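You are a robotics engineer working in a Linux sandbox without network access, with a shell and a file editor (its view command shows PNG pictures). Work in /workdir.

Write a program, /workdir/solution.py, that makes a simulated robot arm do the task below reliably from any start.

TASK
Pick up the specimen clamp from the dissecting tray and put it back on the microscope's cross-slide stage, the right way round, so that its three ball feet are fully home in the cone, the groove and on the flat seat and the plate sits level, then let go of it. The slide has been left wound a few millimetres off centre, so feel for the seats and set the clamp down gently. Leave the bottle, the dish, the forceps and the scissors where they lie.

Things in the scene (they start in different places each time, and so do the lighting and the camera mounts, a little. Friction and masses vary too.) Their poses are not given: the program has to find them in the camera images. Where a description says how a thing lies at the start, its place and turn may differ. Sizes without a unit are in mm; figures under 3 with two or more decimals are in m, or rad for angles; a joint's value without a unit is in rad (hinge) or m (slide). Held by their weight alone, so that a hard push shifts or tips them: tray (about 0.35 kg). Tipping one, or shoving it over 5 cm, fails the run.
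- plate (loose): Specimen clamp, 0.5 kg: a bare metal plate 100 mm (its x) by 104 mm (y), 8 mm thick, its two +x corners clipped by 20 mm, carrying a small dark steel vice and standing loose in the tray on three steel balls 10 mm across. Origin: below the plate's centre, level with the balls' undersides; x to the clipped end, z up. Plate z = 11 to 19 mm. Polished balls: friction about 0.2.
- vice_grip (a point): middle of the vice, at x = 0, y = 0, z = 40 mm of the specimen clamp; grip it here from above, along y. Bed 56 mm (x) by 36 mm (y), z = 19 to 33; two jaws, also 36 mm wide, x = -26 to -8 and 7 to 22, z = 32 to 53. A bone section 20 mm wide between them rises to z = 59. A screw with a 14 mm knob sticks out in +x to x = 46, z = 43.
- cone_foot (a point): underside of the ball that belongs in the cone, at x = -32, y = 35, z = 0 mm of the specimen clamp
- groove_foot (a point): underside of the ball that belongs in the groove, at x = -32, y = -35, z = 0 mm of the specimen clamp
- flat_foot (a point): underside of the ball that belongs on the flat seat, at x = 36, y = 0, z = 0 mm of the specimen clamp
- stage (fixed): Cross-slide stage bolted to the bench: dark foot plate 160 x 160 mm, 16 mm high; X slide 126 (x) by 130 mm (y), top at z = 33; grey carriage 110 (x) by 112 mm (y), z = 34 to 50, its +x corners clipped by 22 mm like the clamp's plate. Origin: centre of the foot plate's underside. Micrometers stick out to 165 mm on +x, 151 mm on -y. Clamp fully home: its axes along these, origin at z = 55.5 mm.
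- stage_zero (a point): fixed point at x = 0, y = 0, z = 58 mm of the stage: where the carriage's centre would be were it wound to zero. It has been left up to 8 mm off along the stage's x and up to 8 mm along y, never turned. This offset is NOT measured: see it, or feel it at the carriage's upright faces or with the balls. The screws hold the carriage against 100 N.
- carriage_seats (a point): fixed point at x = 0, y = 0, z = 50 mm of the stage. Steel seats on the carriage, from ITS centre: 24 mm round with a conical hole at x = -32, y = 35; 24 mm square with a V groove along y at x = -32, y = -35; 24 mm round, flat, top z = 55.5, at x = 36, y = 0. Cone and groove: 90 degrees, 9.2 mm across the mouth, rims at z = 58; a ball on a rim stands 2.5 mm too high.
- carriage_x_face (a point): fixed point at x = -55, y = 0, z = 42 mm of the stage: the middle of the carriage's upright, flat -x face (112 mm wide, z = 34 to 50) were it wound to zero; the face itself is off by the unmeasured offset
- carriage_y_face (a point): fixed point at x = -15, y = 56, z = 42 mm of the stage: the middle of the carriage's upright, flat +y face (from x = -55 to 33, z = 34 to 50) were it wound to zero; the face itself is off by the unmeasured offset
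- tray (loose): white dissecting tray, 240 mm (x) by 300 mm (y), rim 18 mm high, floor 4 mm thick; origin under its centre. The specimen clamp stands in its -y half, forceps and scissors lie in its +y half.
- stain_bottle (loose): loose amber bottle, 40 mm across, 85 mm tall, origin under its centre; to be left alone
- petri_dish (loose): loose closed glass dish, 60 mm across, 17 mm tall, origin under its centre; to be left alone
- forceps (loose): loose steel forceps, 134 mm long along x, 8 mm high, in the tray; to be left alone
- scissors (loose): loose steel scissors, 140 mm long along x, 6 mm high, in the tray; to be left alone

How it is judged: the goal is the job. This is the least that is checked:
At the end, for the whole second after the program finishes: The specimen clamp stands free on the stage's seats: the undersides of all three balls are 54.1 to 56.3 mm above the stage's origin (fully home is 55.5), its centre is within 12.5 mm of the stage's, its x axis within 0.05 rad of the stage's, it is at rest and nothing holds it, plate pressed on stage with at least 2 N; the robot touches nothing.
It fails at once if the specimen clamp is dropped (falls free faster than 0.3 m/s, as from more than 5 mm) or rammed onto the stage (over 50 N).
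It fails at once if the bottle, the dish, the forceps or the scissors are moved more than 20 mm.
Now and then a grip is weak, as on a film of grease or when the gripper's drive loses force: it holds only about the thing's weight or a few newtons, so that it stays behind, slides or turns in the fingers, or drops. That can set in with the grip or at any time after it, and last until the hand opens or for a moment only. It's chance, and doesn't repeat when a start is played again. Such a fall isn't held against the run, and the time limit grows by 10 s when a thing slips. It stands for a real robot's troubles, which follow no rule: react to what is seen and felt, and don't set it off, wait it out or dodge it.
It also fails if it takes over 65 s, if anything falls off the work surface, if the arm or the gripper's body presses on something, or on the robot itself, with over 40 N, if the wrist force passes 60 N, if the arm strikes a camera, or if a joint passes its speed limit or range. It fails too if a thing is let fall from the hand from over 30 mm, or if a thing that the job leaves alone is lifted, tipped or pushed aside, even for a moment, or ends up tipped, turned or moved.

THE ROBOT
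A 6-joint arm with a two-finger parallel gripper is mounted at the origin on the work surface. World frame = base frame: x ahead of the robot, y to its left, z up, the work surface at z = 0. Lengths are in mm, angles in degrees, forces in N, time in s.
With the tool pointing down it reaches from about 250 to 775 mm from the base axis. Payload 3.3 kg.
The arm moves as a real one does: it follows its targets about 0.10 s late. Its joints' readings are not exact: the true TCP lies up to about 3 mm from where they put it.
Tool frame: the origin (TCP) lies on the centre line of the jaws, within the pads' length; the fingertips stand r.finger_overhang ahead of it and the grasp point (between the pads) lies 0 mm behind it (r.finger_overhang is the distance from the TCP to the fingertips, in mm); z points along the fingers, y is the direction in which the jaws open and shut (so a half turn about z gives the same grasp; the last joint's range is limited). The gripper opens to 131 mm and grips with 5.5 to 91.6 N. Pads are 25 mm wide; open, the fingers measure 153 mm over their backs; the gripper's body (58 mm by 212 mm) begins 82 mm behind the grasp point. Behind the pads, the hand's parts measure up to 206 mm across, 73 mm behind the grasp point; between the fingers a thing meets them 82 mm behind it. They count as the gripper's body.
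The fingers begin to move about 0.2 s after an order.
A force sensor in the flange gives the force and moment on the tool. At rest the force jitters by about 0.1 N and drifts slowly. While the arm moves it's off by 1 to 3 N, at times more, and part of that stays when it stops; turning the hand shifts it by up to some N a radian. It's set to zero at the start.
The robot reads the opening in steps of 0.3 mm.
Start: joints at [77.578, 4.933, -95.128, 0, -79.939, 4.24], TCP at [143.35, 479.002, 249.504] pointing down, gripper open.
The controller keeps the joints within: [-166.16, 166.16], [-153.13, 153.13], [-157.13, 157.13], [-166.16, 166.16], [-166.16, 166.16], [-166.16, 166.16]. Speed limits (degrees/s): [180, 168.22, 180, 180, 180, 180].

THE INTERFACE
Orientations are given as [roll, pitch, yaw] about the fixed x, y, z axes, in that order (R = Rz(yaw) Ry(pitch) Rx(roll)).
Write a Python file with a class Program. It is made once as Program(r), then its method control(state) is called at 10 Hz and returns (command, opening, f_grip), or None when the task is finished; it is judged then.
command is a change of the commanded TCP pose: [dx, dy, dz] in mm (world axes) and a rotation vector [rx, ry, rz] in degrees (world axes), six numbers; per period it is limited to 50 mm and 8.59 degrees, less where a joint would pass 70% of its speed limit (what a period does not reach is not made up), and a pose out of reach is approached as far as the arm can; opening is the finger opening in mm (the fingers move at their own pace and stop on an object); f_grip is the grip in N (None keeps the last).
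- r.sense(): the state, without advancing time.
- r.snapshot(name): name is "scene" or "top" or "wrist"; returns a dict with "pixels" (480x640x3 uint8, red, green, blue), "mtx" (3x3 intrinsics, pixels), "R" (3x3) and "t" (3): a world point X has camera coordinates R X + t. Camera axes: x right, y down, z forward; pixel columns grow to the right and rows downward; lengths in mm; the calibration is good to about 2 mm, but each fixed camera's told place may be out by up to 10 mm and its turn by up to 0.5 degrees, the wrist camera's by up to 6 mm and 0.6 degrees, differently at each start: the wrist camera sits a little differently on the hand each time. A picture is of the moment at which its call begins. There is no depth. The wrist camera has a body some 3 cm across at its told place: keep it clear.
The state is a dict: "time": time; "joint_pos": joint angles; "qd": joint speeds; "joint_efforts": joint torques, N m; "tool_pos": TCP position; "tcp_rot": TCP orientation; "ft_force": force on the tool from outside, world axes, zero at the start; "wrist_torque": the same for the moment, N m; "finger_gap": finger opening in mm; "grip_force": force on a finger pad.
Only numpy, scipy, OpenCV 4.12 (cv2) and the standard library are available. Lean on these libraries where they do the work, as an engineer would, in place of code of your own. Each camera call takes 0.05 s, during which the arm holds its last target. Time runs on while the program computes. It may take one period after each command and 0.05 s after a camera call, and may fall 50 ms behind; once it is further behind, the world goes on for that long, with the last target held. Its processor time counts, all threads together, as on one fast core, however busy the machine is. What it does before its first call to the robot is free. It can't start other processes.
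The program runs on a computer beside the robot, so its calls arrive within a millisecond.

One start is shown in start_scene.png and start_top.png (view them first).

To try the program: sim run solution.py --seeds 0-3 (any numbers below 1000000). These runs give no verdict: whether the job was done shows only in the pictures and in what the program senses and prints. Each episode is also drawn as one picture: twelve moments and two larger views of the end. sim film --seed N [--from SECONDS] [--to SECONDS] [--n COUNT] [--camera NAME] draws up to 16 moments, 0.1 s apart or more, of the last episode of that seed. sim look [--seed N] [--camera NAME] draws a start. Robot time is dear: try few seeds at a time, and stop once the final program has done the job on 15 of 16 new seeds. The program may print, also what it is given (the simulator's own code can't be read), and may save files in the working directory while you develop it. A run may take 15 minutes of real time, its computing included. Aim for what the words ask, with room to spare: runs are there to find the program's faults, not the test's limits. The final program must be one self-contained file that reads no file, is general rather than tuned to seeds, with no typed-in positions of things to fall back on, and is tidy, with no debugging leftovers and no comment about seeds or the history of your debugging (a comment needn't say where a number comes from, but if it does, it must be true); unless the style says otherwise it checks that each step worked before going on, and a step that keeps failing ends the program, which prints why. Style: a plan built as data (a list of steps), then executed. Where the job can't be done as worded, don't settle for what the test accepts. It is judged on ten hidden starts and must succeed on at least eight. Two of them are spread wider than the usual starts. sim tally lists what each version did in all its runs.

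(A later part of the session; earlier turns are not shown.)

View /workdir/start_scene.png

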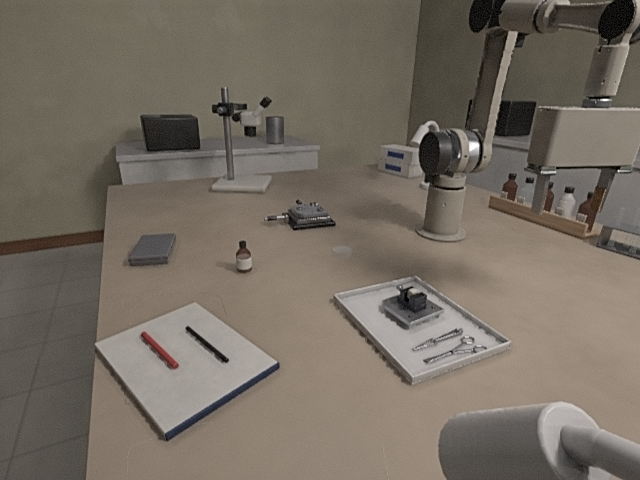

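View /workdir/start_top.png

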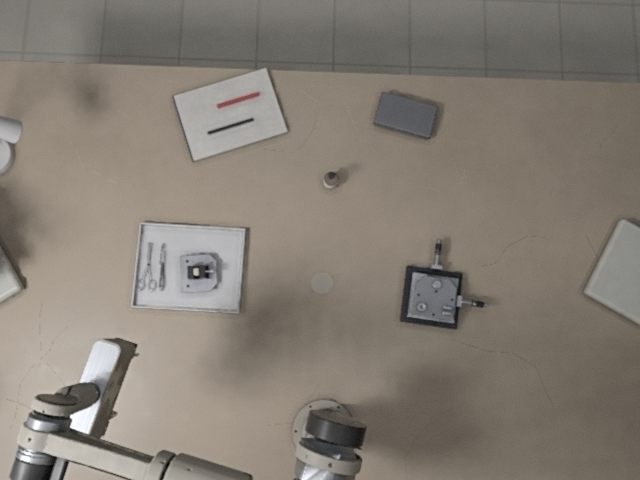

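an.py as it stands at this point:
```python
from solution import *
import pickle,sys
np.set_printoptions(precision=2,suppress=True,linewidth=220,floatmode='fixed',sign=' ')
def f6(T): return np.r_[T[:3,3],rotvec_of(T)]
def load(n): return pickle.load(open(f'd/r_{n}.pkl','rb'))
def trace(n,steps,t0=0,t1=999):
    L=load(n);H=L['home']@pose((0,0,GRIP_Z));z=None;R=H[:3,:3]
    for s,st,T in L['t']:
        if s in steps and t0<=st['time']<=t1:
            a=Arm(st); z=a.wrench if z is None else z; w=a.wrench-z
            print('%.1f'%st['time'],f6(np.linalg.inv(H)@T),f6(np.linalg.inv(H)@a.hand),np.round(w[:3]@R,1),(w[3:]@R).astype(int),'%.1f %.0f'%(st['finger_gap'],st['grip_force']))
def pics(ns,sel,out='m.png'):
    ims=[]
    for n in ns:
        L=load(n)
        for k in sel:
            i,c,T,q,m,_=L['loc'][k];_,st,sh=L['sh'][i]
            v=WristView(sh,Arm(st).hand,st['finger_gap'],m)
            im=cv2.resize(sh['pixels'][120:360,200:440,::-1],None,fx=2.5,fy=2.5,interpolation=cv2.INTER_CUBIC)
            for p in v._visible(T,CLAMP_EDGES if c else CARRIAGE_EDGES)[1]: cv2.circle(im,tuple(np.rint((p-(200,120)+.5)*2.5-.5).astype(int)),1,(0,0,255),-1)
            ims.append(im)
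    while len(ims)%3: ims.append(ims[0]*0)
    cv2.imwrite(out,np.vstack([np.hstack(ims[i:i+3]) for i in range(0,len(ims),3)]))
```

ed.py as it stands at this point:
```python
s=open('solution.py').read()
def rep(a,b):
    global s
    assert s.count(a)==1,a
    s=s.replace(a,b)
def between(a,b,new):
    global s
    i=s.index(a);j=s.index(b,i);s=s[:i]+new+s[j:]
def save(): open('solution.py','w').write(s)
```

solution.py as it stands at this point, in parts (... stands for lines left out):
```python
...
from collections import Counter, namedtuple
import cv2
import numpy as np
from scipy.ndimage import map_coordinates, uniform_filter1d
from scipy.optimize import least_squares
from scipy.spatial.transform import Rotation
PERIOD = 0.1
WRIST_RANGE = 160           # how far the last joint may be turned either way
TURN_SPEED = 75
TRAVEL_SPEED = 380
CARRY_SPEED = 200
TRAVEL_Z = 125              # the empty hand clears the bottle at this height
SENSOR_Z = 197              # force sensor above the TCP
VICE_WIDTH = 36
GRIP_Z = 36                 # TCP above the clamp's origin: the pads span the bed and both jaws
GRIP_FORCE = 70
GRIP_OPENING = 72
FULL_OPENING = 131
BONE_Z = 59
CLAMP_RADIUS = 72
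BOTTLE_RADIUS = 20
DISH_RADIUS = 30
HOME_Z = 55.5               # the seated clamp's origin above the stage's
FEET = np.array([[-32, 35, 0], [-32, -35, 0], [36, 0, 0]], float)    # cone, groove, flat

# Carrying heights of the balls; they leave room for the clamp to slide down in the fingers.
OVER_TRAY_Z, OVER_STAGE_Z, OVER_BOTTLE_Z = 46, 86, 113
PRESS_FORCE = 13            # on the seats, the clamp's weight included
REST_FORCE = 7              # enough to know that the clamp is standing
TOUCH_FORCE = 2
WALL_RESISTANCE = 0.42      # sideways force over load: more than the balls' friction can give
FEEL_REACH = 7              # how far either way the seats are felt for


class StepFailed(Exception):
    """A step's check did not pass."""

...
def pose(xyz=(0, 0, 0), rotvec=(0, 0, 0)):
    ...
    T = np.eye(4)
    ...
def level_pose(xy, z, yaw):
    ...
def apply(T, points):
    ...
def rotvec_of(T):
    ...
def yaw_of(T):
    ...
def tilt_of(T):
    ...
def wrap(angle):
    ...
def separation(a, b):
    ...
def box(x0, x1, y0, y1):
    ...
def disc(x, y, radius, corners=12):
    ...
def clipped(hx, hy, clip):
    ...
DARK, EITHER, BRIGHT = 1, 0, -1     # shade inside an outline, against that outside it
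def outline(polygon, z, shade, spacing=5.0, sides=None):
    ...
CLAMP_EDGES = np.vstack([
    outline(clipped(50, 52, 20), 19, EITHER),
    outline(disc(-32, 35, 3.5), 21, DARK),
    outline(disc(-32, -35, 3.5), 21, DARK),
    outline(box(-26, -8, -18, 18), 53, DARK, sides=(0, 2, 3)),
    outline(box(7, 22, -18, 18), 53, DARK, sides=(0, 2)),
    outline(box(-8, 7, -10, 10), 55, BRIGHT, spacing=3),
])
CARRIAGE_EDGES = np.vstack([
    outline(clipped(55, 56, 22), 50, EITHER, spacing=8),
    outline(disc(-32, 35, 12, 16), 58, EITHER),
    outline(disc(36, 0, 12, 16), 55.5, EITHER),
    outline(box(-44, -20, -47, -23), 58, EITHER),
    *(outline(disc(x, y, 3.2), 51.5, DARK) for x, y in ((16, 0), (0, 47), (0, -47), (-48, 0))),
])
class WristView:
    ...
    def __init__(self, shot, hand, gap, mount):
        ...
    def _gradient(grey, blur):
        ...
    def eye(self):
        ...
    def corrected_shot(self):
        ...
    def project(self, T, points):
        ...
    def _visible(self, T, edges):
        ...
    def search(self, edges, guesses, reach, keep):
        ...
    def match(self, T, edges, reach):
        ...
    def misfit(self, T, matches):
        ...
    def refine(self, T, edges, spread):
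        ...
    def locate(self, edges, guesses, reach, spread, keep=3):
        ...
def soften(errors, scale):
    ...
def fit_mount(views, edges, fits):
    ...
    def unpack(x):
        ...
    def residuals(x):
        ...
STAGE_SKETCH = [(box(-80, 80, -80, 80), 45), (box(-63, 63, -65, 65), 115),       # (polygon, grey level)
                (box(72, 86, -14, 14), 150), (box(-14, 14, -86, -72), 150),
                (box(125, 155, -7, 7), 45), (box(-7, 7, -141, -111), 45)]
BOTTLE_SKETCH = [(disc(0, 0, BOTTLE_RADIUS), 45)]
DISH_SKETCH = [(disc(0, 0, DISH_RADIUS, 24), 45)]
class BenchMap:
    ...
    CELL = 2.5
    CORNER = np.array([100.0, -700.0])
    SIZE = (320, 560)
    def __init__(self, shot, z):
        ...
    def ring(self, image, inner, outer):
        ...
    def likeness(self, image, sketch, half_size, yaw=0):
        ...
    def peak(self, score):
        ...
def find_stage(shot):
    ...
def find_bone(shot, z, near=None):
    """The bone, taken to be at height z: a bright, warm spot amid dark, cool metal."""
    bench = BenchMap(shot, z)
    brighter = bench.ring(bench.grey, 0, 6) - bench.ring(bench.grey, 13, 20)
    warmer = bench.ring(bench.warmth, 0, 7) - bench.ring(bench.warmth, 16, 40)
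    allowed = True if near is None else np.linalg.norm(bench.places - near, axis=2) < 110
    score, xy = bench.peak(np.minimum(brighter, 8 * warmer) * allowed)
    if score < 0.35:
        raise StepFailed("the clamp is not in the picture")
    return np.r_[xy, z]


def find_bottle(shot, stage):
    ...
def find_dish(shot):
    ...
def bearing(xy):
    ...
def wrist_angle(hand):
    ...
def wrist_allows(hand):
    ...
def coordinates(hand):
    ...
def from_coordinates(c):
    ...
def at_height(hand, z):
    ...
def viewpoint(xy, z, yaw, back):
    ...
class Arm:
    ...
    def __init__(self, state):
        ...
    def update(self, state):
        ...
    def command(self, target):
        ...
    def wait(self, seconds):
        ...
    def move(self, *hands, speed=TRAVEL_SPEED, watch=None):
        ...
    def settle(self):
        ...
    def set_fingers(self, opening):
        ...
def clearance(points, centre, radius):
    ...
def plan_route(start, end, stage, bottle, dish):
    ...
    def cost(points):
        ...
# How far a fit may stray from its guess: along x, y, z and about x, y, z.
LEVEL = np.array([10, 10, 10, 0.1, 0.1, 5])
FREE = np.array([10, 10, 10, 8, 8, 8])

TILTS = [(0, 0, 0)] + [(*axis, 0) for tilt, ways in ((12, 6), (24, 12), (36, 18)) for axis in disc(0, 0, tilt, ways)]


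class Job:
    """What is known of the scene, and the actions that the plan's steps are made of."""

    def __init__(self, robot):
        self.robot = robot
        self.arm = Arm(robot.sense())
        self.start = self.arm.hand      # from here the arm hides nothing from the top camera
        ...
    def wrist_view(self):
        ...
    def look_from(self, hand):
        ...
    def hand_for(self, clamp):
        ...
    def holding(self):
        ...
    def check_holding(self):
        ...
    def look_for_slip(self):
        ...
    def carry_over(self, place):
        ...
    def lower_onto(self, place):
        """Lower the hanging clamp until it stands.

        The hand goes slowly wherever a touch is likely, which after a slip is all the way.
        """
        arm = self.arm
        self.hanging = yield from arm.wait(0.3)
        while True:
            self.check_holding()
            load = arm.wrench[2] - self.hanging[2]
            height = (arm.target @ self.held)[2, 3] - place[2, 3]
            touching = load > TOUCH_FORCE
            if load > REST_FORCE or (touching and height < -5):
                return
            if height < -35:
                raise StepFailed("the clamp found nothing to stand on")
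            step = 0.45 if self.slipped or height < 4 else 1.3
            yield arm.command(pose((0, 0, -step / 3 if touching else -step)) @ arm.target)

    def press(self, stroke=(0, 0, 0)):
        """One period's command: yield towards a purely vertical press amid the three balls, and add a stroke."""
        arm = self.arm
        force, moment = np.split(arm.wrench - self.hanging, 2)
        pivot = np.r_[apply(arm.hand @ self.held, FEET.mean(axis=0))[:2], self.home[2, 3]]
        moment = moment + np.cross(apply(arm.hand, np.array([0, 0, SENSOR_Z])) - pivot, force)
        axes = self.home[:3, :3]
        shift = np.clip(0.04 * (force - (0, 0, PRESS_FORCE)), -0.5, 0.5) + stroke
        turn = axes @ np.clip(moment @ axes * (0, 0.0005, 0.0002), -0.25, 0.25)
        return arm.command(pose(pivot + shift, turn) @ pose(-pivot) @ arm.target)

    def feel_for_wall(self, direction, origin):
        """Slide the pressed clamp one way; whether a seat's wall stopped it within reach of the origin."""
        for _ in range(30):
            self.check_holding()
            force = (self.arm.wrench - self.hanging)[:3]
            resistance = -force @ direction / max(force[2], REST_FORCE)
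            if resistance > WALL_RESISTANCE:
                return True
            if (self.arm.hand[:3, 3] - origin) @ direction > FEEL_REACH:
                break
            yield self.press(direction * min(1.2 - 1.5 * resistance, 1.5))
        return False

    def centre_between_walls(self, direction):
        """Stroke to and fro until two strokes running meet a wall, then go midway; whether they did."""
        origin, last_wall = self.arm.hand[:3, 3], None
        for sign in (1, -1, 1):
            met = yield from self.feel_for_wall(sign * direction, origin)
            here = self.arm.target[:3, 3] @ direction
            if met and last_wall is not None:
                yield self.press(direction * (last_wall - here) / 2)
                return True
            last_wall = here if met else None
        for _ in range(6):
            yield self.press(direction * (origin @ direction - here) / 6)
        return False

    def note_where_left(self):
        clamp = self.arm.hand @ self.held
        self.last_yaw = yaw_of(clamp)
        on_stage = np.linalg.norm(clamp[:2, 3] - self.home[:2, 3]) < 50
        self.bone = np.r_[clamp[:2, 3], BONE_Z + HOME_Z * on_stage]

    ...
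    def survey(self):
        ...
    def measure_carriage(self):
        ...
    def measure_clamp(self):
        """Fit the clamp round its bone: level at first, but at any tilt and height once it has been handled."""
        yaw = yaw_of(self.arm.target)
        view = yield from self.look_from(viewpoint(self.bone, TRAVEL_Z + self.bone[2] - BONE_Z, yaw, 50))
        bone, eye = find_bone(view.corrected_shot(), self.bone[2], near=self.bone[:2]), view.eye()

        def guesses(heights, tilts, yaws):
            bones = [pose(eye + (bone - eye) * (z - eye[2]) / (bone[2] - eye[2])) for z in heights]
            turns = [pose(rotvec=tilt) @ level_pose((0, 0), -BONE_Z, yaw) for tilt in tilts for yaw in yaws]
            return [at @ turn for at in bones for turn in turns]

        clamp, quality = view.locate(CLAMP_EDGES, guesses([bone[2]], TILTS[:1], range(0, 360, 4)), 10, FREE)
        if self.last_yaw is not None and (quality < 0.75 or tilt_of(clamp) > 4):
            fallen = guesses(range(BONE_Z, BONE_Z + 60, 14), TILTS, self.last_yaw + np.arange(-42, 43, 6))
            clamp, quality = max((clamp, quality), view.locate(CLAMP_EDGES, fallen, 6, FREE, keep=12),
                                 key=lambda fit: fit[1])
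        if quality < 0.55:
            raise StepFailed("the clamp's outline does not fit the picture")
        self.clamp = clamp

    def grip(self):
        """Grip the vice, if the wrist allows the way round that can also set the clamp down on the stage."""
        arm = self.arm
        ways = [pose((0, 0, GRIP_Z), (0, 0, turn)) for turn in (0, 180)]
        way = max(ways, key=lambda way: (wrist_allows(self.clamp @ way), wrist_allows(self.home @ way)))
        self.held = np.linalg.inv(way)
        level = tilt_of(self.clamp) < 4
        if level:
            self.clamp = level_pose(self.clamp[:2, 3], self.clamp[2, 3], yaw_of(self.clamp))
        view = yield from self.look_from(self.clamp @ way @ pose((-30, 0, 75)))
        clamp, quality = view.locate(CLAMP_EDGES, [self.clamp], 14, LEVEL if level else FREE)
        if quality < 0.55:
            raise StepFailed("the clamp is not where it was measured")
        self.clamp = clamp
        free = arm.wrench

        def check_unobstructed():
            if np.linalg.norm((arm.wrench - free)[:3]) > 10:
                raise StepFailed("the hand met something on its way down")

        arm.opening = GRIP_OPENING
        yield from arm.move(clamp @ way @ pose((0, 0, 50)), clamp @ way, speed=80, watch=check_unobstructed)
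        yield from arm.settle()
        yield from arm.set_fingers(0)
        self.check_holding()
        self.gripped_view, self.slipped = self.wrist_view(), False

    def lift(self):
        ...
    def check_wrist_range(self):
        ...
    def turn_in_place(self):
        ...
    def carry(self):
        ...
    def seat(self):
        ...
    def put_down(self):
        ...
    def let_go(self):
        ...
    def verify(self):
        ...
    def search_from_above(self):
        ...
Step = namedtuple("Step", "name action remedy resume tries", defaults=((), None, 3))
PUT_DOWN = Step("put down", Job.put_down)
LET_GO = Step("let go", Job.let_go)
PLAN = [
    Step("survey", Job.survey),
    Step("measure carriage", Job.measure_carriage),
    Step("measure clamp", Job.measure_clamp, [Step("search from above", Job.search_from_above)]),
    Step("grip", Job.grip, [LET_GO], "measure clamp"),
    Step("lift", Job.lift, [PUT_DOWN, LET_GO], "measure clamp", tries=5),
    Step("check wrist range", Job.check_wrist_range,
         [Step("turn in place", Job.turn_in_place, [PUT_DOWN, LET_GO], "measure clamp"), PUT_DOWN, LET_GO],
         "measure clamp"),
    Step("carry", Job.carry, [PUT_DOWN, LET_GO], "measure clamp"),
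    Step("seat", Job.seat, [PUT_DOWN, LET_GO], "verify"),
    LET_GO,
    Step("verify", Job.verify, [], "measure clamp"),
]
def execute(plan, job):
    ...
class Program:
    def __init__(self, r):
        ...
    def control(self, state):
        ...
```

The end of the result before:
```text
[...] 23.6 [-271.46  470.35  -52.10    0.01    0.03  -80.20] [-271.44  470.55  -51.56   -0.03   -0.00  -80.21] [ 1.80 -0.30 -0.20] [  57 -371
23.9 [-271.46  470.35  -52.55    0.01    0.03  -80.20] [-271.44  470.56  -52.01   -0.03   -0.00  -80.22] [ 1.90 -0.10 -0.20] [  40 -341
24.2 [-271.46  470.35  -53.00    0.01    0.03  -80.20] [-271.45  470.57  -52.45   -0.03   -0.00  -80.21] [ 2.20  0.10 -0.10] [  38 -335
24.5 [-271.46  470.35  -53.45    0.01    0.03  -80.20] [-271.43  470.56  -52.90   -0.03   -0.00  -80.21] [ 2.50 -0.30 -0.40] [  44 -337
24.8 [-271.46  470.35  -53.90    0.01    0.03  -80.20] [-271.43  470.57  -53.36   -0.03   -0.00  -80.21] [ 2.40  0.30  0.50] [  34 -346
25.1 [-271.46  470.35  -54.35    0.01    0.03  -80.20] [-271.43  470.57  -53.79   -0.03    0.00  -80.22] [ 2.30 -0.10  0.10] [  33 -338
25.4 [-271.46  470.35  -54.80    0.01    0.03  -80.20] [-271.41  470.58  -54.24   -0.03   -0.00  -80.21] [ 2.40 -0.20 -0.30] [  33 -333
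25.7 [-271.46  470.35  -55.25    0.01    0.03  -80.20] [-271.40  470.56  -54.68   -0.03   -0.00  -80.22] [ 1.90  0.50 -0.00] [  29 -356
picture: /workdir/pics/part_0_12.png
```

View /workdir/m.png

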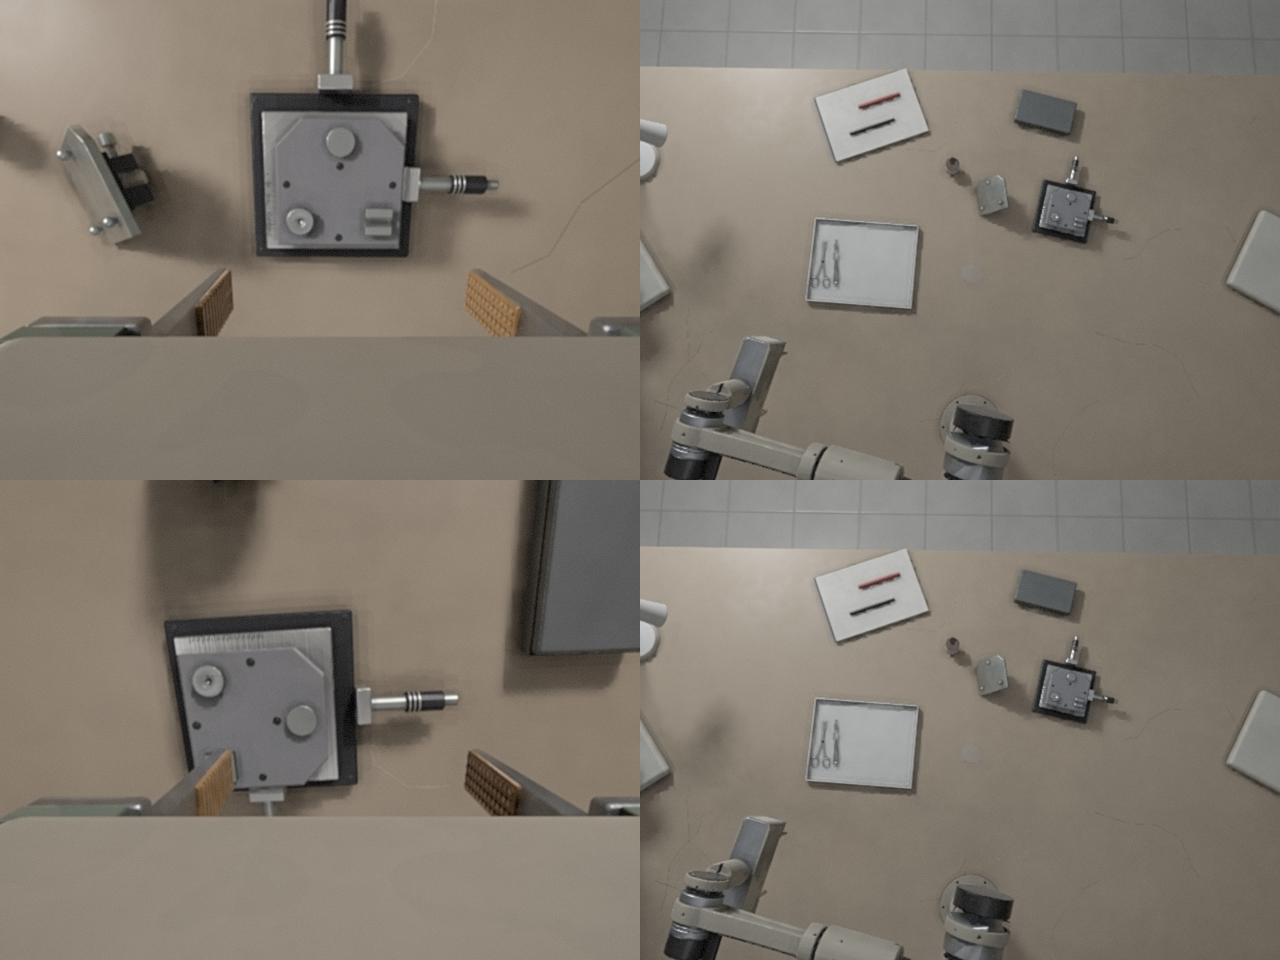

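```bash
cd /workdir; python3 -c "
from an import *
trace(43569,['seat'],31,34.4);print();trace(67284,['seat'],21.3,24.4)" | cut -c1-120
```

```text
31.1 [-0.00  0.00  0.09 -0.00 -0.00  0.00] [ 0.06  0.23  0.94  0.01 -0.06 -0.01] [ 0.00  0.00  0.00] [ 0  0  0] 35.4 70
31.2 [ 0.00 -0.00 -0.36 -0.00 -0.00  0.00] [ 0.02  0.22  0.46  0.01 -0.05 -0.01] [ 0.10 -0.00 -0.10] [-4  6  1] 35.4 70
31.3 [ 0.00 -0.00 -0.81 -0.00 -0.00  0.00] [ 0.04  0.25 -0.01  0.01 -0.05 -0.01] [-0.00 -0.20 -0.40] [  7 -12   1] 35.4 
31.4 [ 0.00 -0.00 -1.26 -0.00 -0.00  0.00] [ 0.03  0.24 -0.46  0.01 -0.05 -0.01] [-0.10  0.40 -0.40] [ 5 -8  6] 35.4 70
31.5 [ 0.00 -0.00 -1.71 -0.00 -0.00  0.00] [ 0.15  0.21 -0.81  0.01 -0.07 -0.00] [ 0.20 -0.80  0.50] [-110  -46   12] 35
31.6 [ 0.00 -0.00 -2.16 -0.00 -0.00  0.00] [ 0.28  0.14 -1.05 -0.00 -0.09 -0.01] [-0.40 -1.90  2.80] [-245   66   37] 35
31.7 [ 0.00 -0.00 -2.31 -0.00 -0.00  0.00] [ 0.36  0.14 -1.12 -0.00 -0.10 -0.00] [-1.00 -1.60  5.60] [-281  254   32] 35
31.8 [ 0.00 -0.00 -2.46 -0.00 -0.00  0.00] [ 0.40  0.11 -1.15 -0.00 -0.10 -0.01] [-2.00 -1.80  7.20] [-294  412   37] 35
31.9 [ 0.54 -0.07 -2.66 -0.00 -0.12  0.00] [ 0.44  0.09 -1.24 -0.01 -0.11 -0.01] [-2.70 -1.70 12.10] [-287  751   45] 35
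32.0 [ 1.20 -0.13 -2.66  0.00 -0.17  0.00] [ 0.47  0.07 -1.30 -0.01 -0.13 -0.01] [-4.40 -1.70 14.10] [-255 1157   53] 35
32.1 [ 1.67 -0.20 -2.59  0.00 -0.22  0.01] [ 0.51  0.06 -1.29 -0.01 -0.13 -0.01] [-5.60 -1.60 14.90] [-244 1371   52] 35
32.2 [ 1.99 -0.26 -2.48  0.00 -0.30  0.01] [ 0.55  0.06 -1.34 -0.01 -0.14  0.00] [-6.80 -1.40 18.10] [-168 1629   35] 35
32.3 [ 2.24 -0.31 -2.24  0.00 -0.41  0.01] [ 0.59  0.00 -1.38 -0.02 -0.14  0.02] [-8.50 -1.30 18.20] [-117 2040   19] 35
32.4 [ 0.32 -0.35 -1.99 -0.00 -0.52  0.01] [ 0.59  0.03 -1.54 -0.02 -0.17  0.05] [-9.20 -0.90 33.50] [  51 2278  -19] 35
32.5 [-1.65 -0.39 -1.47 -0.00 -0.65  0.00] [ 0.46 -0.04 -1.50 -0.06 -0.39  0.08] [-3.90  0.90 27.30] [ 584 1173 -128] 35
32.6 [-3.27 -0.35 -0.97 -0.00 -0.68 -0.02] [ 0.09 -0.11 -1.31 -0.12 -0.73  0.06] [  3.70   0.40  18.50] [ 729 -472 -329]
32.7 [-4.05 -0.34 -0.74 -0.00 -0.60 -0.09] [-0.23 -0.10 -0.98 -0.16 -0.93  0.06] [  7.70   0.20  13.40] [  585 -1614  -3
32.8 [-0.62 -0.33 -0.70 -0.00 -0.61 -0.17] [-0.36 -0.12 -0.94 -0.16 -0.94  0.05] [ 8.30 -0.30 12.30] [  492 -1801  -340]
32.9 [-0.33  0.83 -0.71 -0.00 -0.64 -0.24] [-0.08 -0.17 -1.13 -0.16 -0.92 -0.05] [  0.90   1.20  14.70] [ 797  179 -123]
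33.0 [-0.26  2.20 -0.64 -0.00 -0.55 -0.27] [-0.10 -0.20 -1.12 -0.15 -0.89 -0.20] [ 0.90 -1.40 13.90] [ 329   92   22] 35
33.1 [-0.21  3.22 -0.59 -0.00 -0.50 -0.27] [-0.15 -0.18 -1.02 -0.16 -0.87 -0.33] [ 1.10 -4.40 10.60] [-597  -22  137] 35
33.2 [-0.17  3.67 -0.67 -0.00 -0.47 -0.25] [-0.14 -0.09 -1.02 -0.17 -0.84 -0.38] [ 1.30 -7.20 11.40] [-1178   -17   195]
33.3 [-0.11  1.89 -0.72 -0.00 -0.43 -0.22] [-0.10 -0.09 -1.02 -0.18 -0.81 -0.38] [ 0.70 -6.60 11.50] [-1096    40   191]
33.4 [-0.09  0.13 -0.77 -0.00 -0.41 -0.20] [ 0.01 -0.08 -1.16 -0.17 -0.73 -0.29] [-0.10 -5.20 12.70] [-720  263  141] 35
33.5 [-0.11 -1.57 -0.76 -0.00 -0.40 -0.18] [ 0.07 -0.20 -1.26 -0.14 -0.65 -0.17] [-0.30  1.40 13.90] [873 278 -84] 35.4 
33.6 [-0.14 -2.56 -0.71 -0.00 -0.40 -0.20] [ 0.09 -0.34 -1.33 -0.06 -0.61 -0.12] [-0.20  5.00 14.40] [1617  354 -182] 35
33.7 [-0.15 -3.04 -0.64 -0.00 -0.35 -0.23] [ 0.10 -0.45 -1.29  0.00 -0.60 -0.13] [  0.10   6.70  14.40] [1981  319 -199]
33.8 [-0.12  0.58 -0.57 -0.00 -0.29 -0.26] [ 0.06 -0.46 -1.35  0.02 -0.56 -0.15] [  0.70   6.30  13.90] [1863  149 -166]
33.9 [-0.08  0.83 -0.53 -0.00 -0.24 -0.29] [ 0.07 -0.41 -1.28  0.01 -0.56 -0.32] [ 0.90 -0.50 13.30] [ 364  152  131] 35
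34.0 [-0.01  0.82 -0.51 -0.00 -0.16 -0.27] [ 0.03 -0.37 -1.22  0.01 -0.54 -0.39] [ 1.50 -0.90 10.80] [157 -82 176] 35.4 
34.1 [ 0.05  0.79 -0.58 -0.00 -0.12 -0.24] [ 0.06 -0.41 -1.27  0.02 -0.48 -0.40] [ 1.50 -1.00 11.50] [161 -58 177] 35.4 
34.2 [ 0.12  0.76 -0.63 -0.00 -0.08 -0.21] [ 0.07 -0.41 -1.30  0.03 -0.43 -0.39] [  1.20   0.30  12.40] [351 -26 165] 35
34.3 [ 0.15  0.78 -0.64 -0.00 -0.06 -0.18] [ 0.09 -0.44 -1.31  0.04 -0.39 -0.40] [ 1.10 -0.10 12.90] [ 365   25  179] 35

21.4 [ 0.00  0.00  0.79 -0.00  0.00  0.00] [-0.03 -0.02  1.60 -0.02 -0.04 -0.01] [ 0.00  0.00  0.00] [ 0  0  0] 35.4 70
21.5 [ 0.00  0.00  0.34 -0.00  0.00  0.00] [-0.04  0.02  1.14 -0.02 -0.04 -0.01] [-0.60 -0.10 -0.00] [ 9 -7 -6] 35.4 70
21.6 [-0.00 -0.00 -0.11 -0.00  0.00  0.00] [-0.03 -0.01  0.68 -0.02 -0.04 -0.01] [-0.40 -0.20 -0.40] [ 0  0 -5] 35.4 70
21.7 [-0.00 -0.00 -0.56 -0.00  0.00  0.00] [-0.04 -0.02  0.23 -0.02 -0.04 -0.01] [-0.30 -0.00 -0.40] [ 0 -9 -6] 35.4 70
21.8 [-0.00 -0.00 -1.01 -0.00  0.00  0.00] [ 0.07 -0.07 -0.15 -0.02 -0.06 -0.01] [ 0.40  0.00  0.30] [   6 -106  -11] 35
21.9 [-0.00 -0.00 -1.46 -0.00  0.00  0.00] [ 0.26 -0.10 -0.33 -0.03 -0.08 -0.01] [-0.30  0.50  3.20] [ 90  14 -34] 35.4 
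22.0 [-0.00 -0.00 -1.61 -0.00  0.00  0.00] [ 0.32 -0.09 -0.41 -0.03 -0.09 -0.01] [-1.20  0.80  5.80] [177 181 -54] 35.4 
22.1 [ 1.18  0.02 -1.86  0.00  0.03 -0.01] [ 0.31 -0.10 -0.56 -0.03 -0.07 -0.01] [-0.30  1.40 15.10] [302 140 -79] 35.4 
22.2 [ 2.53  0.07 -1.74 -0.00  0.10 -0.03] [ 0.50 -0.18 -0.77 -0.02 -0.04 -0.01] [-10.60   4.80  28.80] [1179 2373 -112]
22.3 [ 2.82  0.25 -1.22  0.00  0.03 -0.05] [ 0.66 -0.22 -0.79  0.02  0.08 -0.06] [-12.50   5.30  29.40] [1151 2686  -49]
22.4 [ 2.91  0.45 -0.69  0.00 -0.12 -0.05] [ 0.69 -0.25 -0.75  0.02  0.09 -0.08] [-12.30   4.80  28.60] [1104 2675  -51]
22.5 [ 3.02  0.63 -0.17  0.00 -0.24 -0.05] [ 0.65 -0.25 -0.80  0.02  0.10 -0.08] [-12.40   4.90  28.70] [1100 2670  -50]
22.6 [ 3.11  0.82  0.36  0.00 -0.38 -0.06] [ 0.65 -0.23 -0.77  0.02  0.10 -0.08] [-12.50   4.70  28.40] [1094 2662  -49]
22.7 [ 3.18  1.00  0.89  0.00 -0.53 -0.06] [ 0.65 -0.23 -0.66  0.01  0.06 -0.08] [-9.60  3.30 20.00] [ 742 2061  -66] 35
22.8 [ 3.39  1.12  1.23  0.00 -0.60 -0.07] [ 0.60 -0.18 -0.63 -0.02 -0.03 -0.07] [-8.40  2.90 17.10] [ 667 1875  -62] 35
22.9 [ 3.69  1.22  1.45  0.00 -0.62 -0.08] [ 0.56 -0.17 -0.62 -0.03 -0.07 -0.08] [-8.10  2.30 15.30] [ 440 1875  -46] 35
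23.0 [ 1.92  1.31  1.58  0.00 -0.59 -0.09] [ 0.54 -0.17 -0.60 -0.03 -0.09 -0.08] [-7.00  1.70 14.60] [ 338 1564  -54] 35
23.1 [ 0.19  1.36  1.69  0.00 -0.58 -0.10] [ 0.33 -0.11 -0.52 -0.08 -0.25 -0.08] [-1.70 -0.00  9.80] [ 18 469 -25] 35.4 
23.2 [-1.07  1.35  1.59 -0.00 -0.48 -0.11] [ 0.03  0.02 -0.28 -0.12 -0.43 -0.08] [ 2.30 -2.00  5.40] [-514 -565   20] 35
23.3 [ 1.49  1.26  1.33 -0.00 -0.42 -0.11] [-0.19  0.29  0.06 -0.11 -0.48 -0.10] [ 1.50 -2.80  3.30] [-652 -434   63] 35
23.4 [ 1.63 -0.35  0.98 -0.00 -0.36 -0.11] [-0.03  0.42  0.22 -0.08 -0.49 -0.11] [-0.70 -1.30  0.90] [-297   40   47] 35
23.5 [ 1.67 -1.91  0.53 -0.00 -0.32 -0.10] [ 0.51  0.69  0.69  0.01 -0.42 -0.07] [-1.50 -0.00 -0.40] [-28 117  29] 35.4 
23.6 [ 1.65 -3.17  0.04 -0.00 -0.33 -0.10] [ 1.19  0.12  0.57  0.04 -0.35  0.02] [-3.90  0.60  1.80] [ 82 689 -62] 35.4 
23.7 [ 1.53 -4.28 -0.35 -0.00 -0.34 -0.11] [ 1.08 -1.15  0.24  0.07 -0.28 -0.00] [-5.00  4.00  6.10] [1119 1154 -124] 35
23.8 [ 1.41 -1.36 -0.59 -0.00 -0.27 -0.13] [ 1.07 -1.44  0.12  0.14 -0.28 -0.07] [-5.70  4.00  8.70] [1179 1454 -114] 35
23.9 [ 1.31 -1.21 -0.74 -0.00 -0.13 -0.15] [ 1.02 -1.42  0.15  0.14 -0.27 -0.19] [-5.30  2.80  8.30] [ 862 1270  -29] 35
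24.0 [ 1.19 -1.11 -0.89 -0.00 -0.05 -0.16] [ 0.83 -1.33  0.02  0.15 -0.23 -0.31] [-3.40  3.40  7.10] [1071  901  -63] 35
24.1 [ 1.17 -0.98 -1.10 -0.00  0.08 -0.17] [ 0.66 -1.17 -0.29  0.18 -0.12 -0.37] [-4.50  2.70  8.80] [ 916 1075  -31] 35
24.2 [ 1.08 -0.88 -1.24 -0.00  0.16 -0.17] [ 0.74 -1.07 -0.38  0.14  0.01 -0.34] [-5.60  3.00 11.30] [1014 1267  -65] 35
24.3 [ 0.92 -0.77 -1.27 -0.00  0.19 -0.19] [ 0.74 -1.02 -0.41  0.12  0.09 -0.32] [-5.70  2.60 11.70] [ 898 1255  -57] 35
```

```bash
cd /workdir; python3 - <<'E'
from ed import *
rep("PRESS_FORCE = 13","PRESS_FORCE = 10")
rep("REST_FORCE = 7 ","REST_FORCE = 6 ")
rep("axis=2) < 110","axis=2) < 170")
rep("(0, 0, PRESS_FORCE)), -0.5, 0.5)","(0, 0, PRESS_FORCE)), -0.3, 0.3)")
rep("WALL_RESISTANCE = 0.42 ","WALL_RESISTANCE = 0.4  ")
rep("        for _ in range(30):\n            self.check_holding()","        for tick in range(35):\n            self.check_holding()")
rep("direction * min(1.2 - 1.5 * resistance, 1.5))","direction * min(0.9 - resistance, 0.3 * (tick + 1)))")
between("        origin, last_wall","    def note_where_left",'''        origin, last_wall, between = self.arm.hand[:3, 3], None, False
        for sign in (1, -1, 1):
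            met = yield from self.feel_for_wall(sign * direction, origin)
            here = self.arm.target[:3, 3] @ direction
            between = met and last_wall is not None
            if between:
                break
            last_wall = here if met else None
        way_back = (last_wall - here) / 2 if between else origin @ direction - here
        periods = int(abs(way_back)) + 1
        for _ in range(periods):
            yield self.press(direction * way_back / periods)
        return between

''')
between("        while True:\n","    def press",'''        touching = 0        # periods for which the load has been felt
        while True:
            self.check_holding()
            load = arm.wrench[2] - self.hanging[2]
            height = (arm.target @ self.held)[2, 3] - place[2, 3]
            touching = touching + 1 if load > TOUCH_FORCE else 0
            sliding = touching > 6      # a load that does not build up: the fingers slide down the vice
            if load > REST_FORCE or (sliding and height < -2):
                return
            if height < -35:
                raise StepFailed("the clamp found nothing to stand on")
            step = 0.45 if touching or self.slipped or height < 4 else 1.3
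            yield arm.command(pose((0, 0, -step / 3 if touching and not sliding else -step)) @ arm.target)

''')
between("        level = tilt_of(self.clamp) < 4","        if quality < 0.55",'''        view = yield from self.look_from(self.clamp @ way @ pose((-30, 0, 75)))
        clamp, quality = prefer_level(view, *view.locate(CLAMP_EDGES, [self.clamp], 14, FREE))
''')
rep('''does not fit the picture")
        self.clamp = clamp''','''does not fit the picture; it may have overturned")
        self.clamp, _ = prefer_level(view, clamp, quality)''')
rep('''class Job:''','''def prefer_level(view, clamp, quality):
    """One picture gives the clamp's tilt only roughly, so take it to be level if that fits about as well."""
    if tilt_of(clamp) < 5:
        flat = level_pose(clamp[:2, 3], clamp[2, 3], yaw_of(clamp))
        level, level_quality = view.locate(CLAMP_EDGES, [flat], 4, LEVEL)
        if tilt_of(clamp) < 2.5 or level_quality > quality - 0.12:
            return level, level_quality
    return clamp, quality


class Job:''')
save()
E
sed -n '1,50p;/^# -* the job/,$p' solution.py; cat solution.py harness.txt > dev.py; sim run dev.py --seeds 16-17 | grep -v 'loc q'; cat solution.py off.txt harness.txt > dev_off.py; sim run dev_off.py --seeds 15| grep -v 'loc q'
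```

```text
"""Move the specimen clamp from the tray onto the seats of the cross-slide stage.

The top camera finds things roughly; edge models fitted to wrist pictures find them exactly; the
balls are then felt into their seats under force control. PLAN, at the end, lists the steps.

Units: mm, degrees, N, s. Poses are 4x4 matrices. The "hand" frame is the tool frame turned half
round its x axis, so that its z axis points up, like the clamp's.
"""
from collections import Counter, namedtuple

import cv2
import numpy as np
from scipy.ndimage import map_coordinates, uniform_filter1d
from scipy.optimize import least_squares
from scipy.spatial.transform import Rotation

PERIOD = 0.1
WRIST_RANGE = 160           # how far the last joint may be turned either way
TURN_SPEED = 75
TRAVEL_SPEED = 380
CARRY_SPEED = 200
TRAVEL_Z = 125              # the empty hand clears the bottle at this height
SENSOR_Z = 197              # force sensor above the TCP

VICE_WIDTH = 36
GRIP_Z = 36                 # TCP above the clamp's origin: the pads span the bed and both jaws
GRIP_FORCE = 70
GRIP_OPENING = 72
FULL_OPENING = 131
BONE_Z = 59
CLAMP_RADIUS = 72
BOTTLE_RADIUS = 20
DISH_RADIUS = 30
HOME_Z = 55.5               # the seated clamp's origin above the stage's
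FEET = np.array([[-32, 35, 0], [-32, -35, 0], [36, 0, 0]], float)    # cone, groove, flat

# Carrying heights of the balls; they leave room for the clamp to slide down in the fingers.
OVER_TRAY_Z, OVER_STAGE_Z, OVER_BOTTLE_Z = 46, 86, 113
PRESS_FORCE = 10            # on the seats, the clamp's weight included
REST_FORCE = 6              # enough to know that the clamp is standing
TOUCH_FORCE = 2
WALL_RESISTANCE = 0.4       # sideways force over load: more than the balls' friction can give
FEEL_REACH = 7              # how far either way the seats are felt for


class StepFailed(Exception):
    """A step's check did not pass."""


# ---------------------------------------------------------------- geometry
# ---------------------------------------------------------------- the job

# How far a fit may stray from its guess: along x, y, z and about x, y, z.
LEVEL = np.array([10, 10, 10, 0.1, 0.1, 5])
FREE = np.array([10, 10, 10, 8, 8, 8])

TILTS = [(0, 0, 0)] + [(*axis, 0) for tilt, ways in ((12, 6), (24, 12), (36, 18)) for axis in disc(0, 0, tilt, ways)]


def prefer_level(view, clamp, quality):
    """One picture gives the clamp's tilt only roughly, so take it to be level if that fits about as well."""
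    if tilt_of(clamp) < 5:
        flat = level_pose(clamp[:2, 3], clamp[2, 3], yaw_of(clamp))
        level, level_quality = view.locate(CLAMP_EDGES, [flat], 4, LEVEL)
        if tilt_of(clamp) < 2.5 or level_quality > quality - 0.12:
            return level, level_quality
    return clamp, quality


class Job:
    """What is known of the scene, and the actions that the plan's steps are made of."""

    def __init__(self, robot):
        self.robot = robot
        self.arm = Arm(robot.sense())
        self.start = self.arm.hand      # from here the arm hides nothing from the top camera
        self.mount = np.eye(4)          # correction to the wrist camera's told pose
        self.bottle = self.dish = None  # rough (x, y)
        self.bone = None                # rough (x, y, z) of the clamp's bone
        self.carriage = None            # pose of the carriage, at the level of the stage's origin
        self.home = None                # pose of the seated clamp
        self.clamp = None               # pose at which the clamp stands, or can be stood
        self.held = None                # pose of the clamp in the hand
        self.gripped_view = None        # wrist picture taken when the fingers shut
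        self.slipped = False            # whether the clamp has moved in them since
        self.hanging = None             # the wrench while the clamp hung free
        self.last_yaw = None            # the clamp's yaw when it left the hand

    # -- helpers

    def wrist_view(self):
        self.arm.update(self.robot.sense())
        return WristView(self.robot.snapshot("wrist"), self.arm.hand, self.arm.gap, self.mount)

    def look_from(self, hand):
        yield from self.arm.move(hand)
        yield from self.arm.settle()
        return self.wrist_view()

    def hand_for(self, clamp):
        return clamp @ np.linalg.inv(self.held)

    def holding(self):
        return abs(self.arm.gap - VICE_WIDTH) < 3

    def check_holding(self):
        if not self.holding():
            raise StepFailed("the vice is not between the fingers")

    def look_for_slip(self):
        """Compare the edges of the vice with how they lay in the picture when the fingers shut."""
        before, now, reach = self.gripped_view, self.wrist_view(), 25
        corners = before.project(before.hand, np.array([[-9, -15, 19], [-9, 15, 19], [46, 0, 7]]))
        (left, top), (right, bottom) = corners.min(axis=0).astype(int), corners.max(axis=0).astype(int)
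        likeness = cv2.matchTemplate(np.dstack(abs(now.coarse))[top - reach:bottom + reach, left:right],
                                     np.dstack(abs(before.coarse))[top:bottom, left:right], cv2.TM_CCOEFF_NORMED)
        self.slipped = abs(likeness.argmax() - reach) > 1 or likeness.max() < 0.25

    def carry_over(self, place):
        """Carry the clamp to above a pose."""
        start = self.arm.target
        path = np.linspace(coordinates(level_pose(start[:2, 3], 0, yaw_of(start))),
                           coordinates(self.hand_for(place)), 21)
        path[:, :3] = plan_route(path[0, :2], path[-1, :2], self.home[:2, 3], self.bottle, self.dish) + (0, 0, GRIP_Z)
        yield from self.arm.move(*map(from_coordinates, path), speed=CARRY_SPEED, watch=self.check_holding)
        yield from self.arm.settle()

    def lower_onto(self, place):
        """Lower the hanging clamp until it stands.

        The hand goes slowly wherever a touch is likely, which after a slip is all the way.
        """
        arm = self.arm
        self.hanging = yield from arm.wait(0.3)
        touching = 0        # periods for which the load has been felt
        while True:
            self.check_holding()
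            load = arm.wrench[2] - self.hanging[2]
            height = (arm.target @ self.held)[2, 3] - place[2, 3]
            touching = touching + 1 if load > TOUCH_FORCE else 0
            sliding = touching > 6      # a load that does not build up: the fingers slide down the vice
            if load > REST_FORCE or (sliding and height < -2):
                return
            if height < -35:
                raise StepFailed("the clamp found nothing to stand on")
            step = 0.45 if touching or self.slipped or height < 4 else 1.3
            yield arm.command(pose((0, 0, -step / 3 if touching and not sliding else -step)) @ arm.target)

    def press(self, stroke=(0, 0, 0)):
        """One period's command: yield towards a purely vertical press amid the three balls, and add a stroke."""
        arm = self.arm
        force, moment = np.split(arm.wrench - self.hanging, 2)
        pivot = np.r_[apply(arm.hand @ self.held, FEET.mean(axis=0))[:2], self.home[2, 3]]
        moment = moment + np.cross(apply(arm.hand, np.array([0, 0, SENSOR_Z])) - pivot, force)
        axes = self.home[:3, :3]
        shift = np.clip(0.04 * (force - (0, 0, PRESS_FORCE)), -0.3, 0.3) + stroke
        turn = axes @ np.clip(moment @ axes * (0, 0.0005, 0.0002), -0.25, 0.25)
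        return arm.command(pose(pivot + shift, turn) @ pose(-pivot) @ arm.target)

    def feel_for_wall(self, direction, origin):
        """Slide the pressed clamp one way; whether a seat's wall stopped it within reach of the origin."""
        for tick in range(35):
            self.check_holding()
            force = (self.arm.wrench - self.hanging)[:3]
            resistance = -force @ direction / max(force[2], REST_FORCE)
            if resistance > WALL_RESISTANCE:
                return True
            if (self.arm.hand[:3, 3] - origin) @ direction > FEEL_REACH:
                break
            yield self.press(direction * min(0.9 - resistance, 0.3 * (tick + 1)))
        return False

    def centre_between_walls(self, direction):
        """Stroke to and fro until two strokes running meet a wall, then go midway; whether they did."""
        origin, last_wall, between = self.arm.hand[:3, 3], None, False
        for sign in (1, -1, 1):
            met = yield from self.feel_for_wall(sign * direction, origin)
            here = self.arm.target[:3, 3] @ direction
            between = met and last_wall is not None
            if between:
                break
            last_wall = here if met else None
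        way_back = (last_wall - here) / 2 if between else origin @ direction - here
        periods = int(abs(way_back)) + 1
        for _ in range(periods):
            yield self.press(direction * way_back / periods)
        return between

    def note_where_left(self):
        clamp = self.arm.hand @ self.held
        self.last_yaw = yaw_of(clamp)
        on_stage = np.linalg.norm(clamp[:2, 3] - self.home[:2, 3]) < 50
        self.bone = np.r_[clamp[:2, 3], BONE_Z + HOME_Z * on_stage]

    # -- steps

    def survey(self):
        yield from self.arm.wait(PERIOD)
        shot = self.robot.snapshot("top")
        self.carriage, self.bone = find_stage(shot), find_bone(shot, BONE_Z)
        self.bottle, self.dish = find_bottle(shot, self.carriage), find_dish(shot)

    def measure_carriage(self):
        """Three views fix both the carriage, wherever it is wound to, and the camera's place on the hand."""
        views, fits = [], []
        guesses = [self.carriage @ pose(rotvec=(0, 0, yaw)) for yaw in range(-9, 10, 3)]
        for z, turn, back in ((190, 90, 60), (TRAVEL_Z, 0, 110), (TRAVEL_Z - 10, 0, 30)):
            view = yield from self.look_from(viewpoint(self.carriage[:2, 3], z, yaw_of(self.carriage) + turn, back))
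            fit, quality = view.locate(CARRIAGE_EDGES, guesses, 50, LEVEL)
            if quality < 0.5:
                raise StepFailed("the wrist camera does not show the carriage")
            views.append(view)
            fits.append(fit)
        self.carriage, self.mount = fit_mount(views, CARRIAGE_EDGES, fits)
        self.home = self.carriage @ pose((0, 0, HOME_Z))

    def measure_clamp(self):
        """Fit the clamp round its bone: level at first, but at any tilt and height once it has been handled."""
        yaw = yaw_of(self.arm.target)
        view = yield from self.look_from(viewpoint(self.bone, TRAVEL_Z + self.bone[2] - BONE_Z, yaw, 50))
        bone, eye = find_bone(view.corrected_shot(), self.bone[2], near=self.bone[:2]), view.eye()

        def guesses(heights, tilts, yaws):
            bones = [pose(eye + (bone - eye) * (z - eye[2]) / (bone[2] - eye[2])) for z in heights]
            turns = [pose(rotvec=tilt) @ level_pose((0, 0), -BONE_Z, yaw) for tilt in tilts for yaw in yaws]
            return [at @ turn for at in bones for turn in turns]

        clamp, quality = view.locate(CLAMP_EDGES, guesses([bone[2]], TILTS[:1], range(0, 360, 4)), 10, FREE)
        if self.last_yaw is not None and (quality < 0.75 or tilt_of(clamp) > 4):
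            fallen = guesses(range(BONE_Z, BONE_Z + 60, 14), TILTS, self.last_yaw + np.arange(-42, 43, 6))
            clamp, quality = max((clamp, quality), view.locate(CLAMP_EDGES, fallen, 6, FREE, keep=12),
                                 key=lambda fit: fit[1])
        if quality < 0.55:
            raise StepFailed("the clamp's outline does not fit the picture; it may have overturned")
        self.clamp, _ = prefer_level(view, clamp, quality)

    def grip(self):
        """Grip the vice, if the wrist allows the way round that can also set the clamp down on the stage."""
        arm = self.arm
        ways = [pose((0, 0, GRIP_Z), (0, 0, turn)) for turn in (0, 180)]
        way = max(ways, key=lambda way: (wrist_allows(self.clamp @ way), wrist_allows(self.home @ way)))
        self.held = np.linalg.inv(way)
        view = yield from self.look_from(self.clamp @ way @ pose((-30, 0, 75)))
        clamp, quality = prefer_level(view, *view.locate(CLAMP_EDGES, [self.clamp], 14, FREE))
        if quality < 0.55:
            raise StepFailed("the clamp is not where it was measured")
        self.clamp = clamp
        free = arm.wrench

        def check_unobstructed():
            if np.linalg.norm((arm.wrench - free)[:3]) > 10:
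                raise StepFailed("the hand met something on its way down")

        arm.opening = GRIP_OPENING
        yield from arm.move(clamp @ way @ pose((0, 0, 50)), clamp @ way, speed=80, watch=check_unobstructed)
        yield from arm.settle()
        yield from arm.set_fingers(0)
        self.check_holding()
        self.gripped_view, self.slipped = self.wrist_view(), False

    def lift(self):
        yield from self.arm.move(pose((0, 0, 12)) @ self.arm.target, speed=60)
        yield from self.arm.settle()
        self.check_holding()
        self.look_for_slip()
        if self.slipped:
            raise StepFailed("the clamp slid in the fingers")

    def check_wrist_range(self):
        if not wrist_allows(self.hand_for(self.home)):
            raise StepFailed("held this way round, the wrist cannot turn the clamp to suit the stage")
        yield from ()

    def turn_in_place(self):
        """Turn the lifted clamp far enough for the other way of gripping it to come within the wrist's range."""
        turn = pose(rotvec=(0, 0, -np.copysign(45, wrist_angle(self.arm.target))))
        self.clamp = self.clamp @ turn
        yield from self.arm.move(self.arm.target @ turn, watch=self.check_holding)

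    def carry(self):
        yield from self.carry_over(self.home)
        self.clamp = self.home
        self.check_holding()
        self.look_for_slip()

    def seat(self):
        """Stand the balls on the seats, and centre them by feel: across the groove, then along it."""
        yield from self.lower_onto(self.home)
        for name, direction in zip("xy", self.home[:3, :2].T):
            if not (yield from self.centre_between_walls(direction)):
                raise StepFailed(f"the seats' walls were not felt along {name}")
        for _ in range(5):
            yield self.press()
        if self.arm.wrench[2] - self.hanging[2] < TOUCH_FORCE:
            raise StepFailed("the seats do not carry the clamp")

    def put_down(self):
        """If the clamp is still in the hand, stand it where it is known that it can stand."""
        yield from self.arm.settle()
        if self.holding():
            if np.linalg.norm(self.arm.target[:2, 3] - self.hand_for(self.clamp)[:2, 3]) > 20:
                yield from self.carry_over(self.clamp)
            yield from self.lower_onto(self.clamp)

    def let_go(self):
        arm = self.arm
        self.note_where_left()
        yield from arm.set_fingers(GRIP_OPENING)
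        if arm.gap < GRIP_OPENING - 10:
            raise StepFailed("the fingers did not open")
        clear = arm.target @ pose((0, 0, 40))
        yield from arm.move(clear, at_height(clear, max(clear[2, 3], TRAVEL_Z)), speed=150)
        arm.opening = FULL_OPENING

    def verify(self):
        """A ball that is not home lies to one side of its seat, which the camera sees better than its height."""
        view = yield from self.look_from(viewpoint(self.home[:2, 3], TRAVEL_Z + 15, yaw_of(self.home), 30))
        clamp, quality = view.locate(CLAMP_EDGES, [self.home], 20, LEVEL)
        cone, groove, _ = (apply(np.linalg.inv(self.home) @ clamp, FEET) - FEET)[:, :2]
        error = max(np.linalg.norm(cone), abs(groove[0]))
        if quality < 0.5 or error > 1.6:
            raise StepFailed(f"the clamp is not home: {error:.1f} mm off, {quality:.0%} of its edges found")
        print(f"The clamp is home: its balls are seen within {error:.1f} mm of their seats.")

    def search_from_above(self):
        """Swing the arm out from under the top camera and look for the clamp there."""
        yield from self.arm.move(at_height(self.arm.target, 180), self.start)
        yield from self.arm.settle()
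        self.bone = find_bone(self.robot.snapshot("top"), BONE_Z + 15)


# ---------------------------------------------------------------- the plan

# When a step fails, the steps of its `remedy` are run and the plan goes on from the step named by
# `resume`; without one, the step itself is repeated. Failing `tries` times ends the program.
Step = namedtuple("Step", "name action remedy resume tries", defaults=((), None, 3))

PUT_DOWN = Step("put down", Job.put_down)
LET_GO = Step("let go", Job.let_go)

PLAN = [
    Step("survey", Job.survey),
    Step("measure carriage", Job.measure_carriage),
    Step("measure clamp", Job.measure_clamp, [Step("search from above", Job.search_from_above)]),
    Step("grip", Job.grip, [LET_GO], "measure clamp"),
    Step("lift", Job.lift, [PUT_DOWN, LET_GO], "measure clamp", tries=5),
    Step("check wrist range", Job.check_wrist_range,
         [Step("turn in place", Job.turn_in_place, [PUT_DOWN, LET_GO], "measure clamp"), PUT_DOWN, LET_GO],
         "measure clamp"),
    Step("carry", Job.carry, [PUT_DOWN, LET_GO], "measure clamp"),
    Step("seat", Job.seat, [PUT_DOWN, LET_GO], "verify"),
    LET_GO,
    Step("verify", Job.verify, [], "measure clamp"),
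]


def execute(plan, job):
    """Run the plan, yielding the robot's commands."""
    names = [step.name for step in plan]
    agenda, failures = list(plan), Counter()
    while agenda:
        step = agenda.pop(0)
        try:
            yield from step.action(job)
        except StepFailed as reason:
            failures[step.name] += 1
            if failures[step.name] >= step.tries:
                print(f"Giving up: step '{step.name}' failed {step.tries} times: {reason}.")
                return
            print(f"Step '{step.name}' failed: {reason}. Recovering.")
            agenda = [*step.remedy, *(plan[names.index(step.resume):] if step.resume else [step, *agenda])]


class Program:
    def __init__(self, r):
        self.job = Job(r)
        self.commands = execute(PLAN, self.job)

    def control(self, state):
        self.job.arm.update(state)
        return next(self.commands, None)
seed 16: ran (30.44 s, 0.24 s of it while the program computed)
  peaks (forces smoothed over 0.04 s; joint_speed as a share of its limit): {'wrist_N': 21.05, 'joint_speed': 0.44}
  printed:
    0.0 survey
       bottle [685.    2.5] dish [425. -50.]
    0.3 measure carriage
    6.7 measure clamp
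    8.9 grip
    13.7 lift
    14.6 check wrist range
    14.6 carry
       slipped False
    18.7 seat
       peak load 23 at [-0.39 -0.31  0.1   0.11  0.15 -0.1 ]
    26.9 let go
    28.3 verify
    The clamp is home: its balls are seen within 0.5 mm of their seats.
    end d/r_79497.pkl mount [ 0.61  2.03 -0.71 -0.29  0.02  0.52] max j6 146
seed 17: ran (15.93 s, 0.18 s of it while the program computed)
  peaks (forces smoothed over 0.04 s; joint_speed as a share of its limit): {'wrist_N': 1.55, 'joint_speed': 0.43}
  printed:
    0.0 survey
       bottle [702.5 -25. ] dish [412.5   2.5]
    0.3 measure carriage
    Step 'measure carriage' failed: the wrist camera does not show the carriage. Recovering.
    5.5 measure carriage
    Step 'measure carriage' failed: the wrist camera does not show the carriage. Recovering.
    10.0 measure carriage
    Giving up: step 'measure carriage' failed 3 times: the wrist camera does not show the carriage.
    end d/r_81597.pkl mount [0. 0. 0. 0. 0. 0.] max j6 109
seed 16 drawn, picture: /workdir/pics/film_20_16.png
seed 17 drawn, picture: /workdir/pics/film_20_17.png
2 run
seed 15: ran (47.83 s, 0.23 s of it while the program computed)
  peaks (forces smoothed over 0.04 s; joint_speed as a share of its limit): {'wrist_N': 26.28, 'joint_speed': 0.43}
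  printed:
    0.0 survey
       bottle [700. -10.] dish [385.  -5.]
    0.3 measure carriage
    6.6 measure clamp
    8.9 grip
    12.5 lift
    13.5 check wrist range
    13.5 carry
       slipped False
    18.5 seat
       peak load 25 at [ 7.69 -1.24  2.19  0.05  1.9  -0.07]
    Step 'seat' failed: the seats' walls were not felt along x. Recovering.
    28.3 put down
    29.7 let go
    31.1 verify
    Step 'verify' failed: the clamp is not home: 7.0 mm off, 80% of its edges found. Recovering.
    32.0 measure clamp
    33.0 grip
    36.3 lift
    37.2 check wrist range
    37.2 carry
       slipped False
    38.1 seat
       peak load 30 at [ 0.68 -0.33  1.07  0.17 -0.89 -0.18]
    44.3 let go
    45.7 verify
    The clamp is home: its balls are seen within 0.3 mm of their seats.
    end d/r_76071.pkl mount [-4.1  -0.16 -1.95 -0.16 -0.17  0.36] max j6 112
seed 15 drawn, picture: /workdir/pics/film_21_15.png
1 run
```

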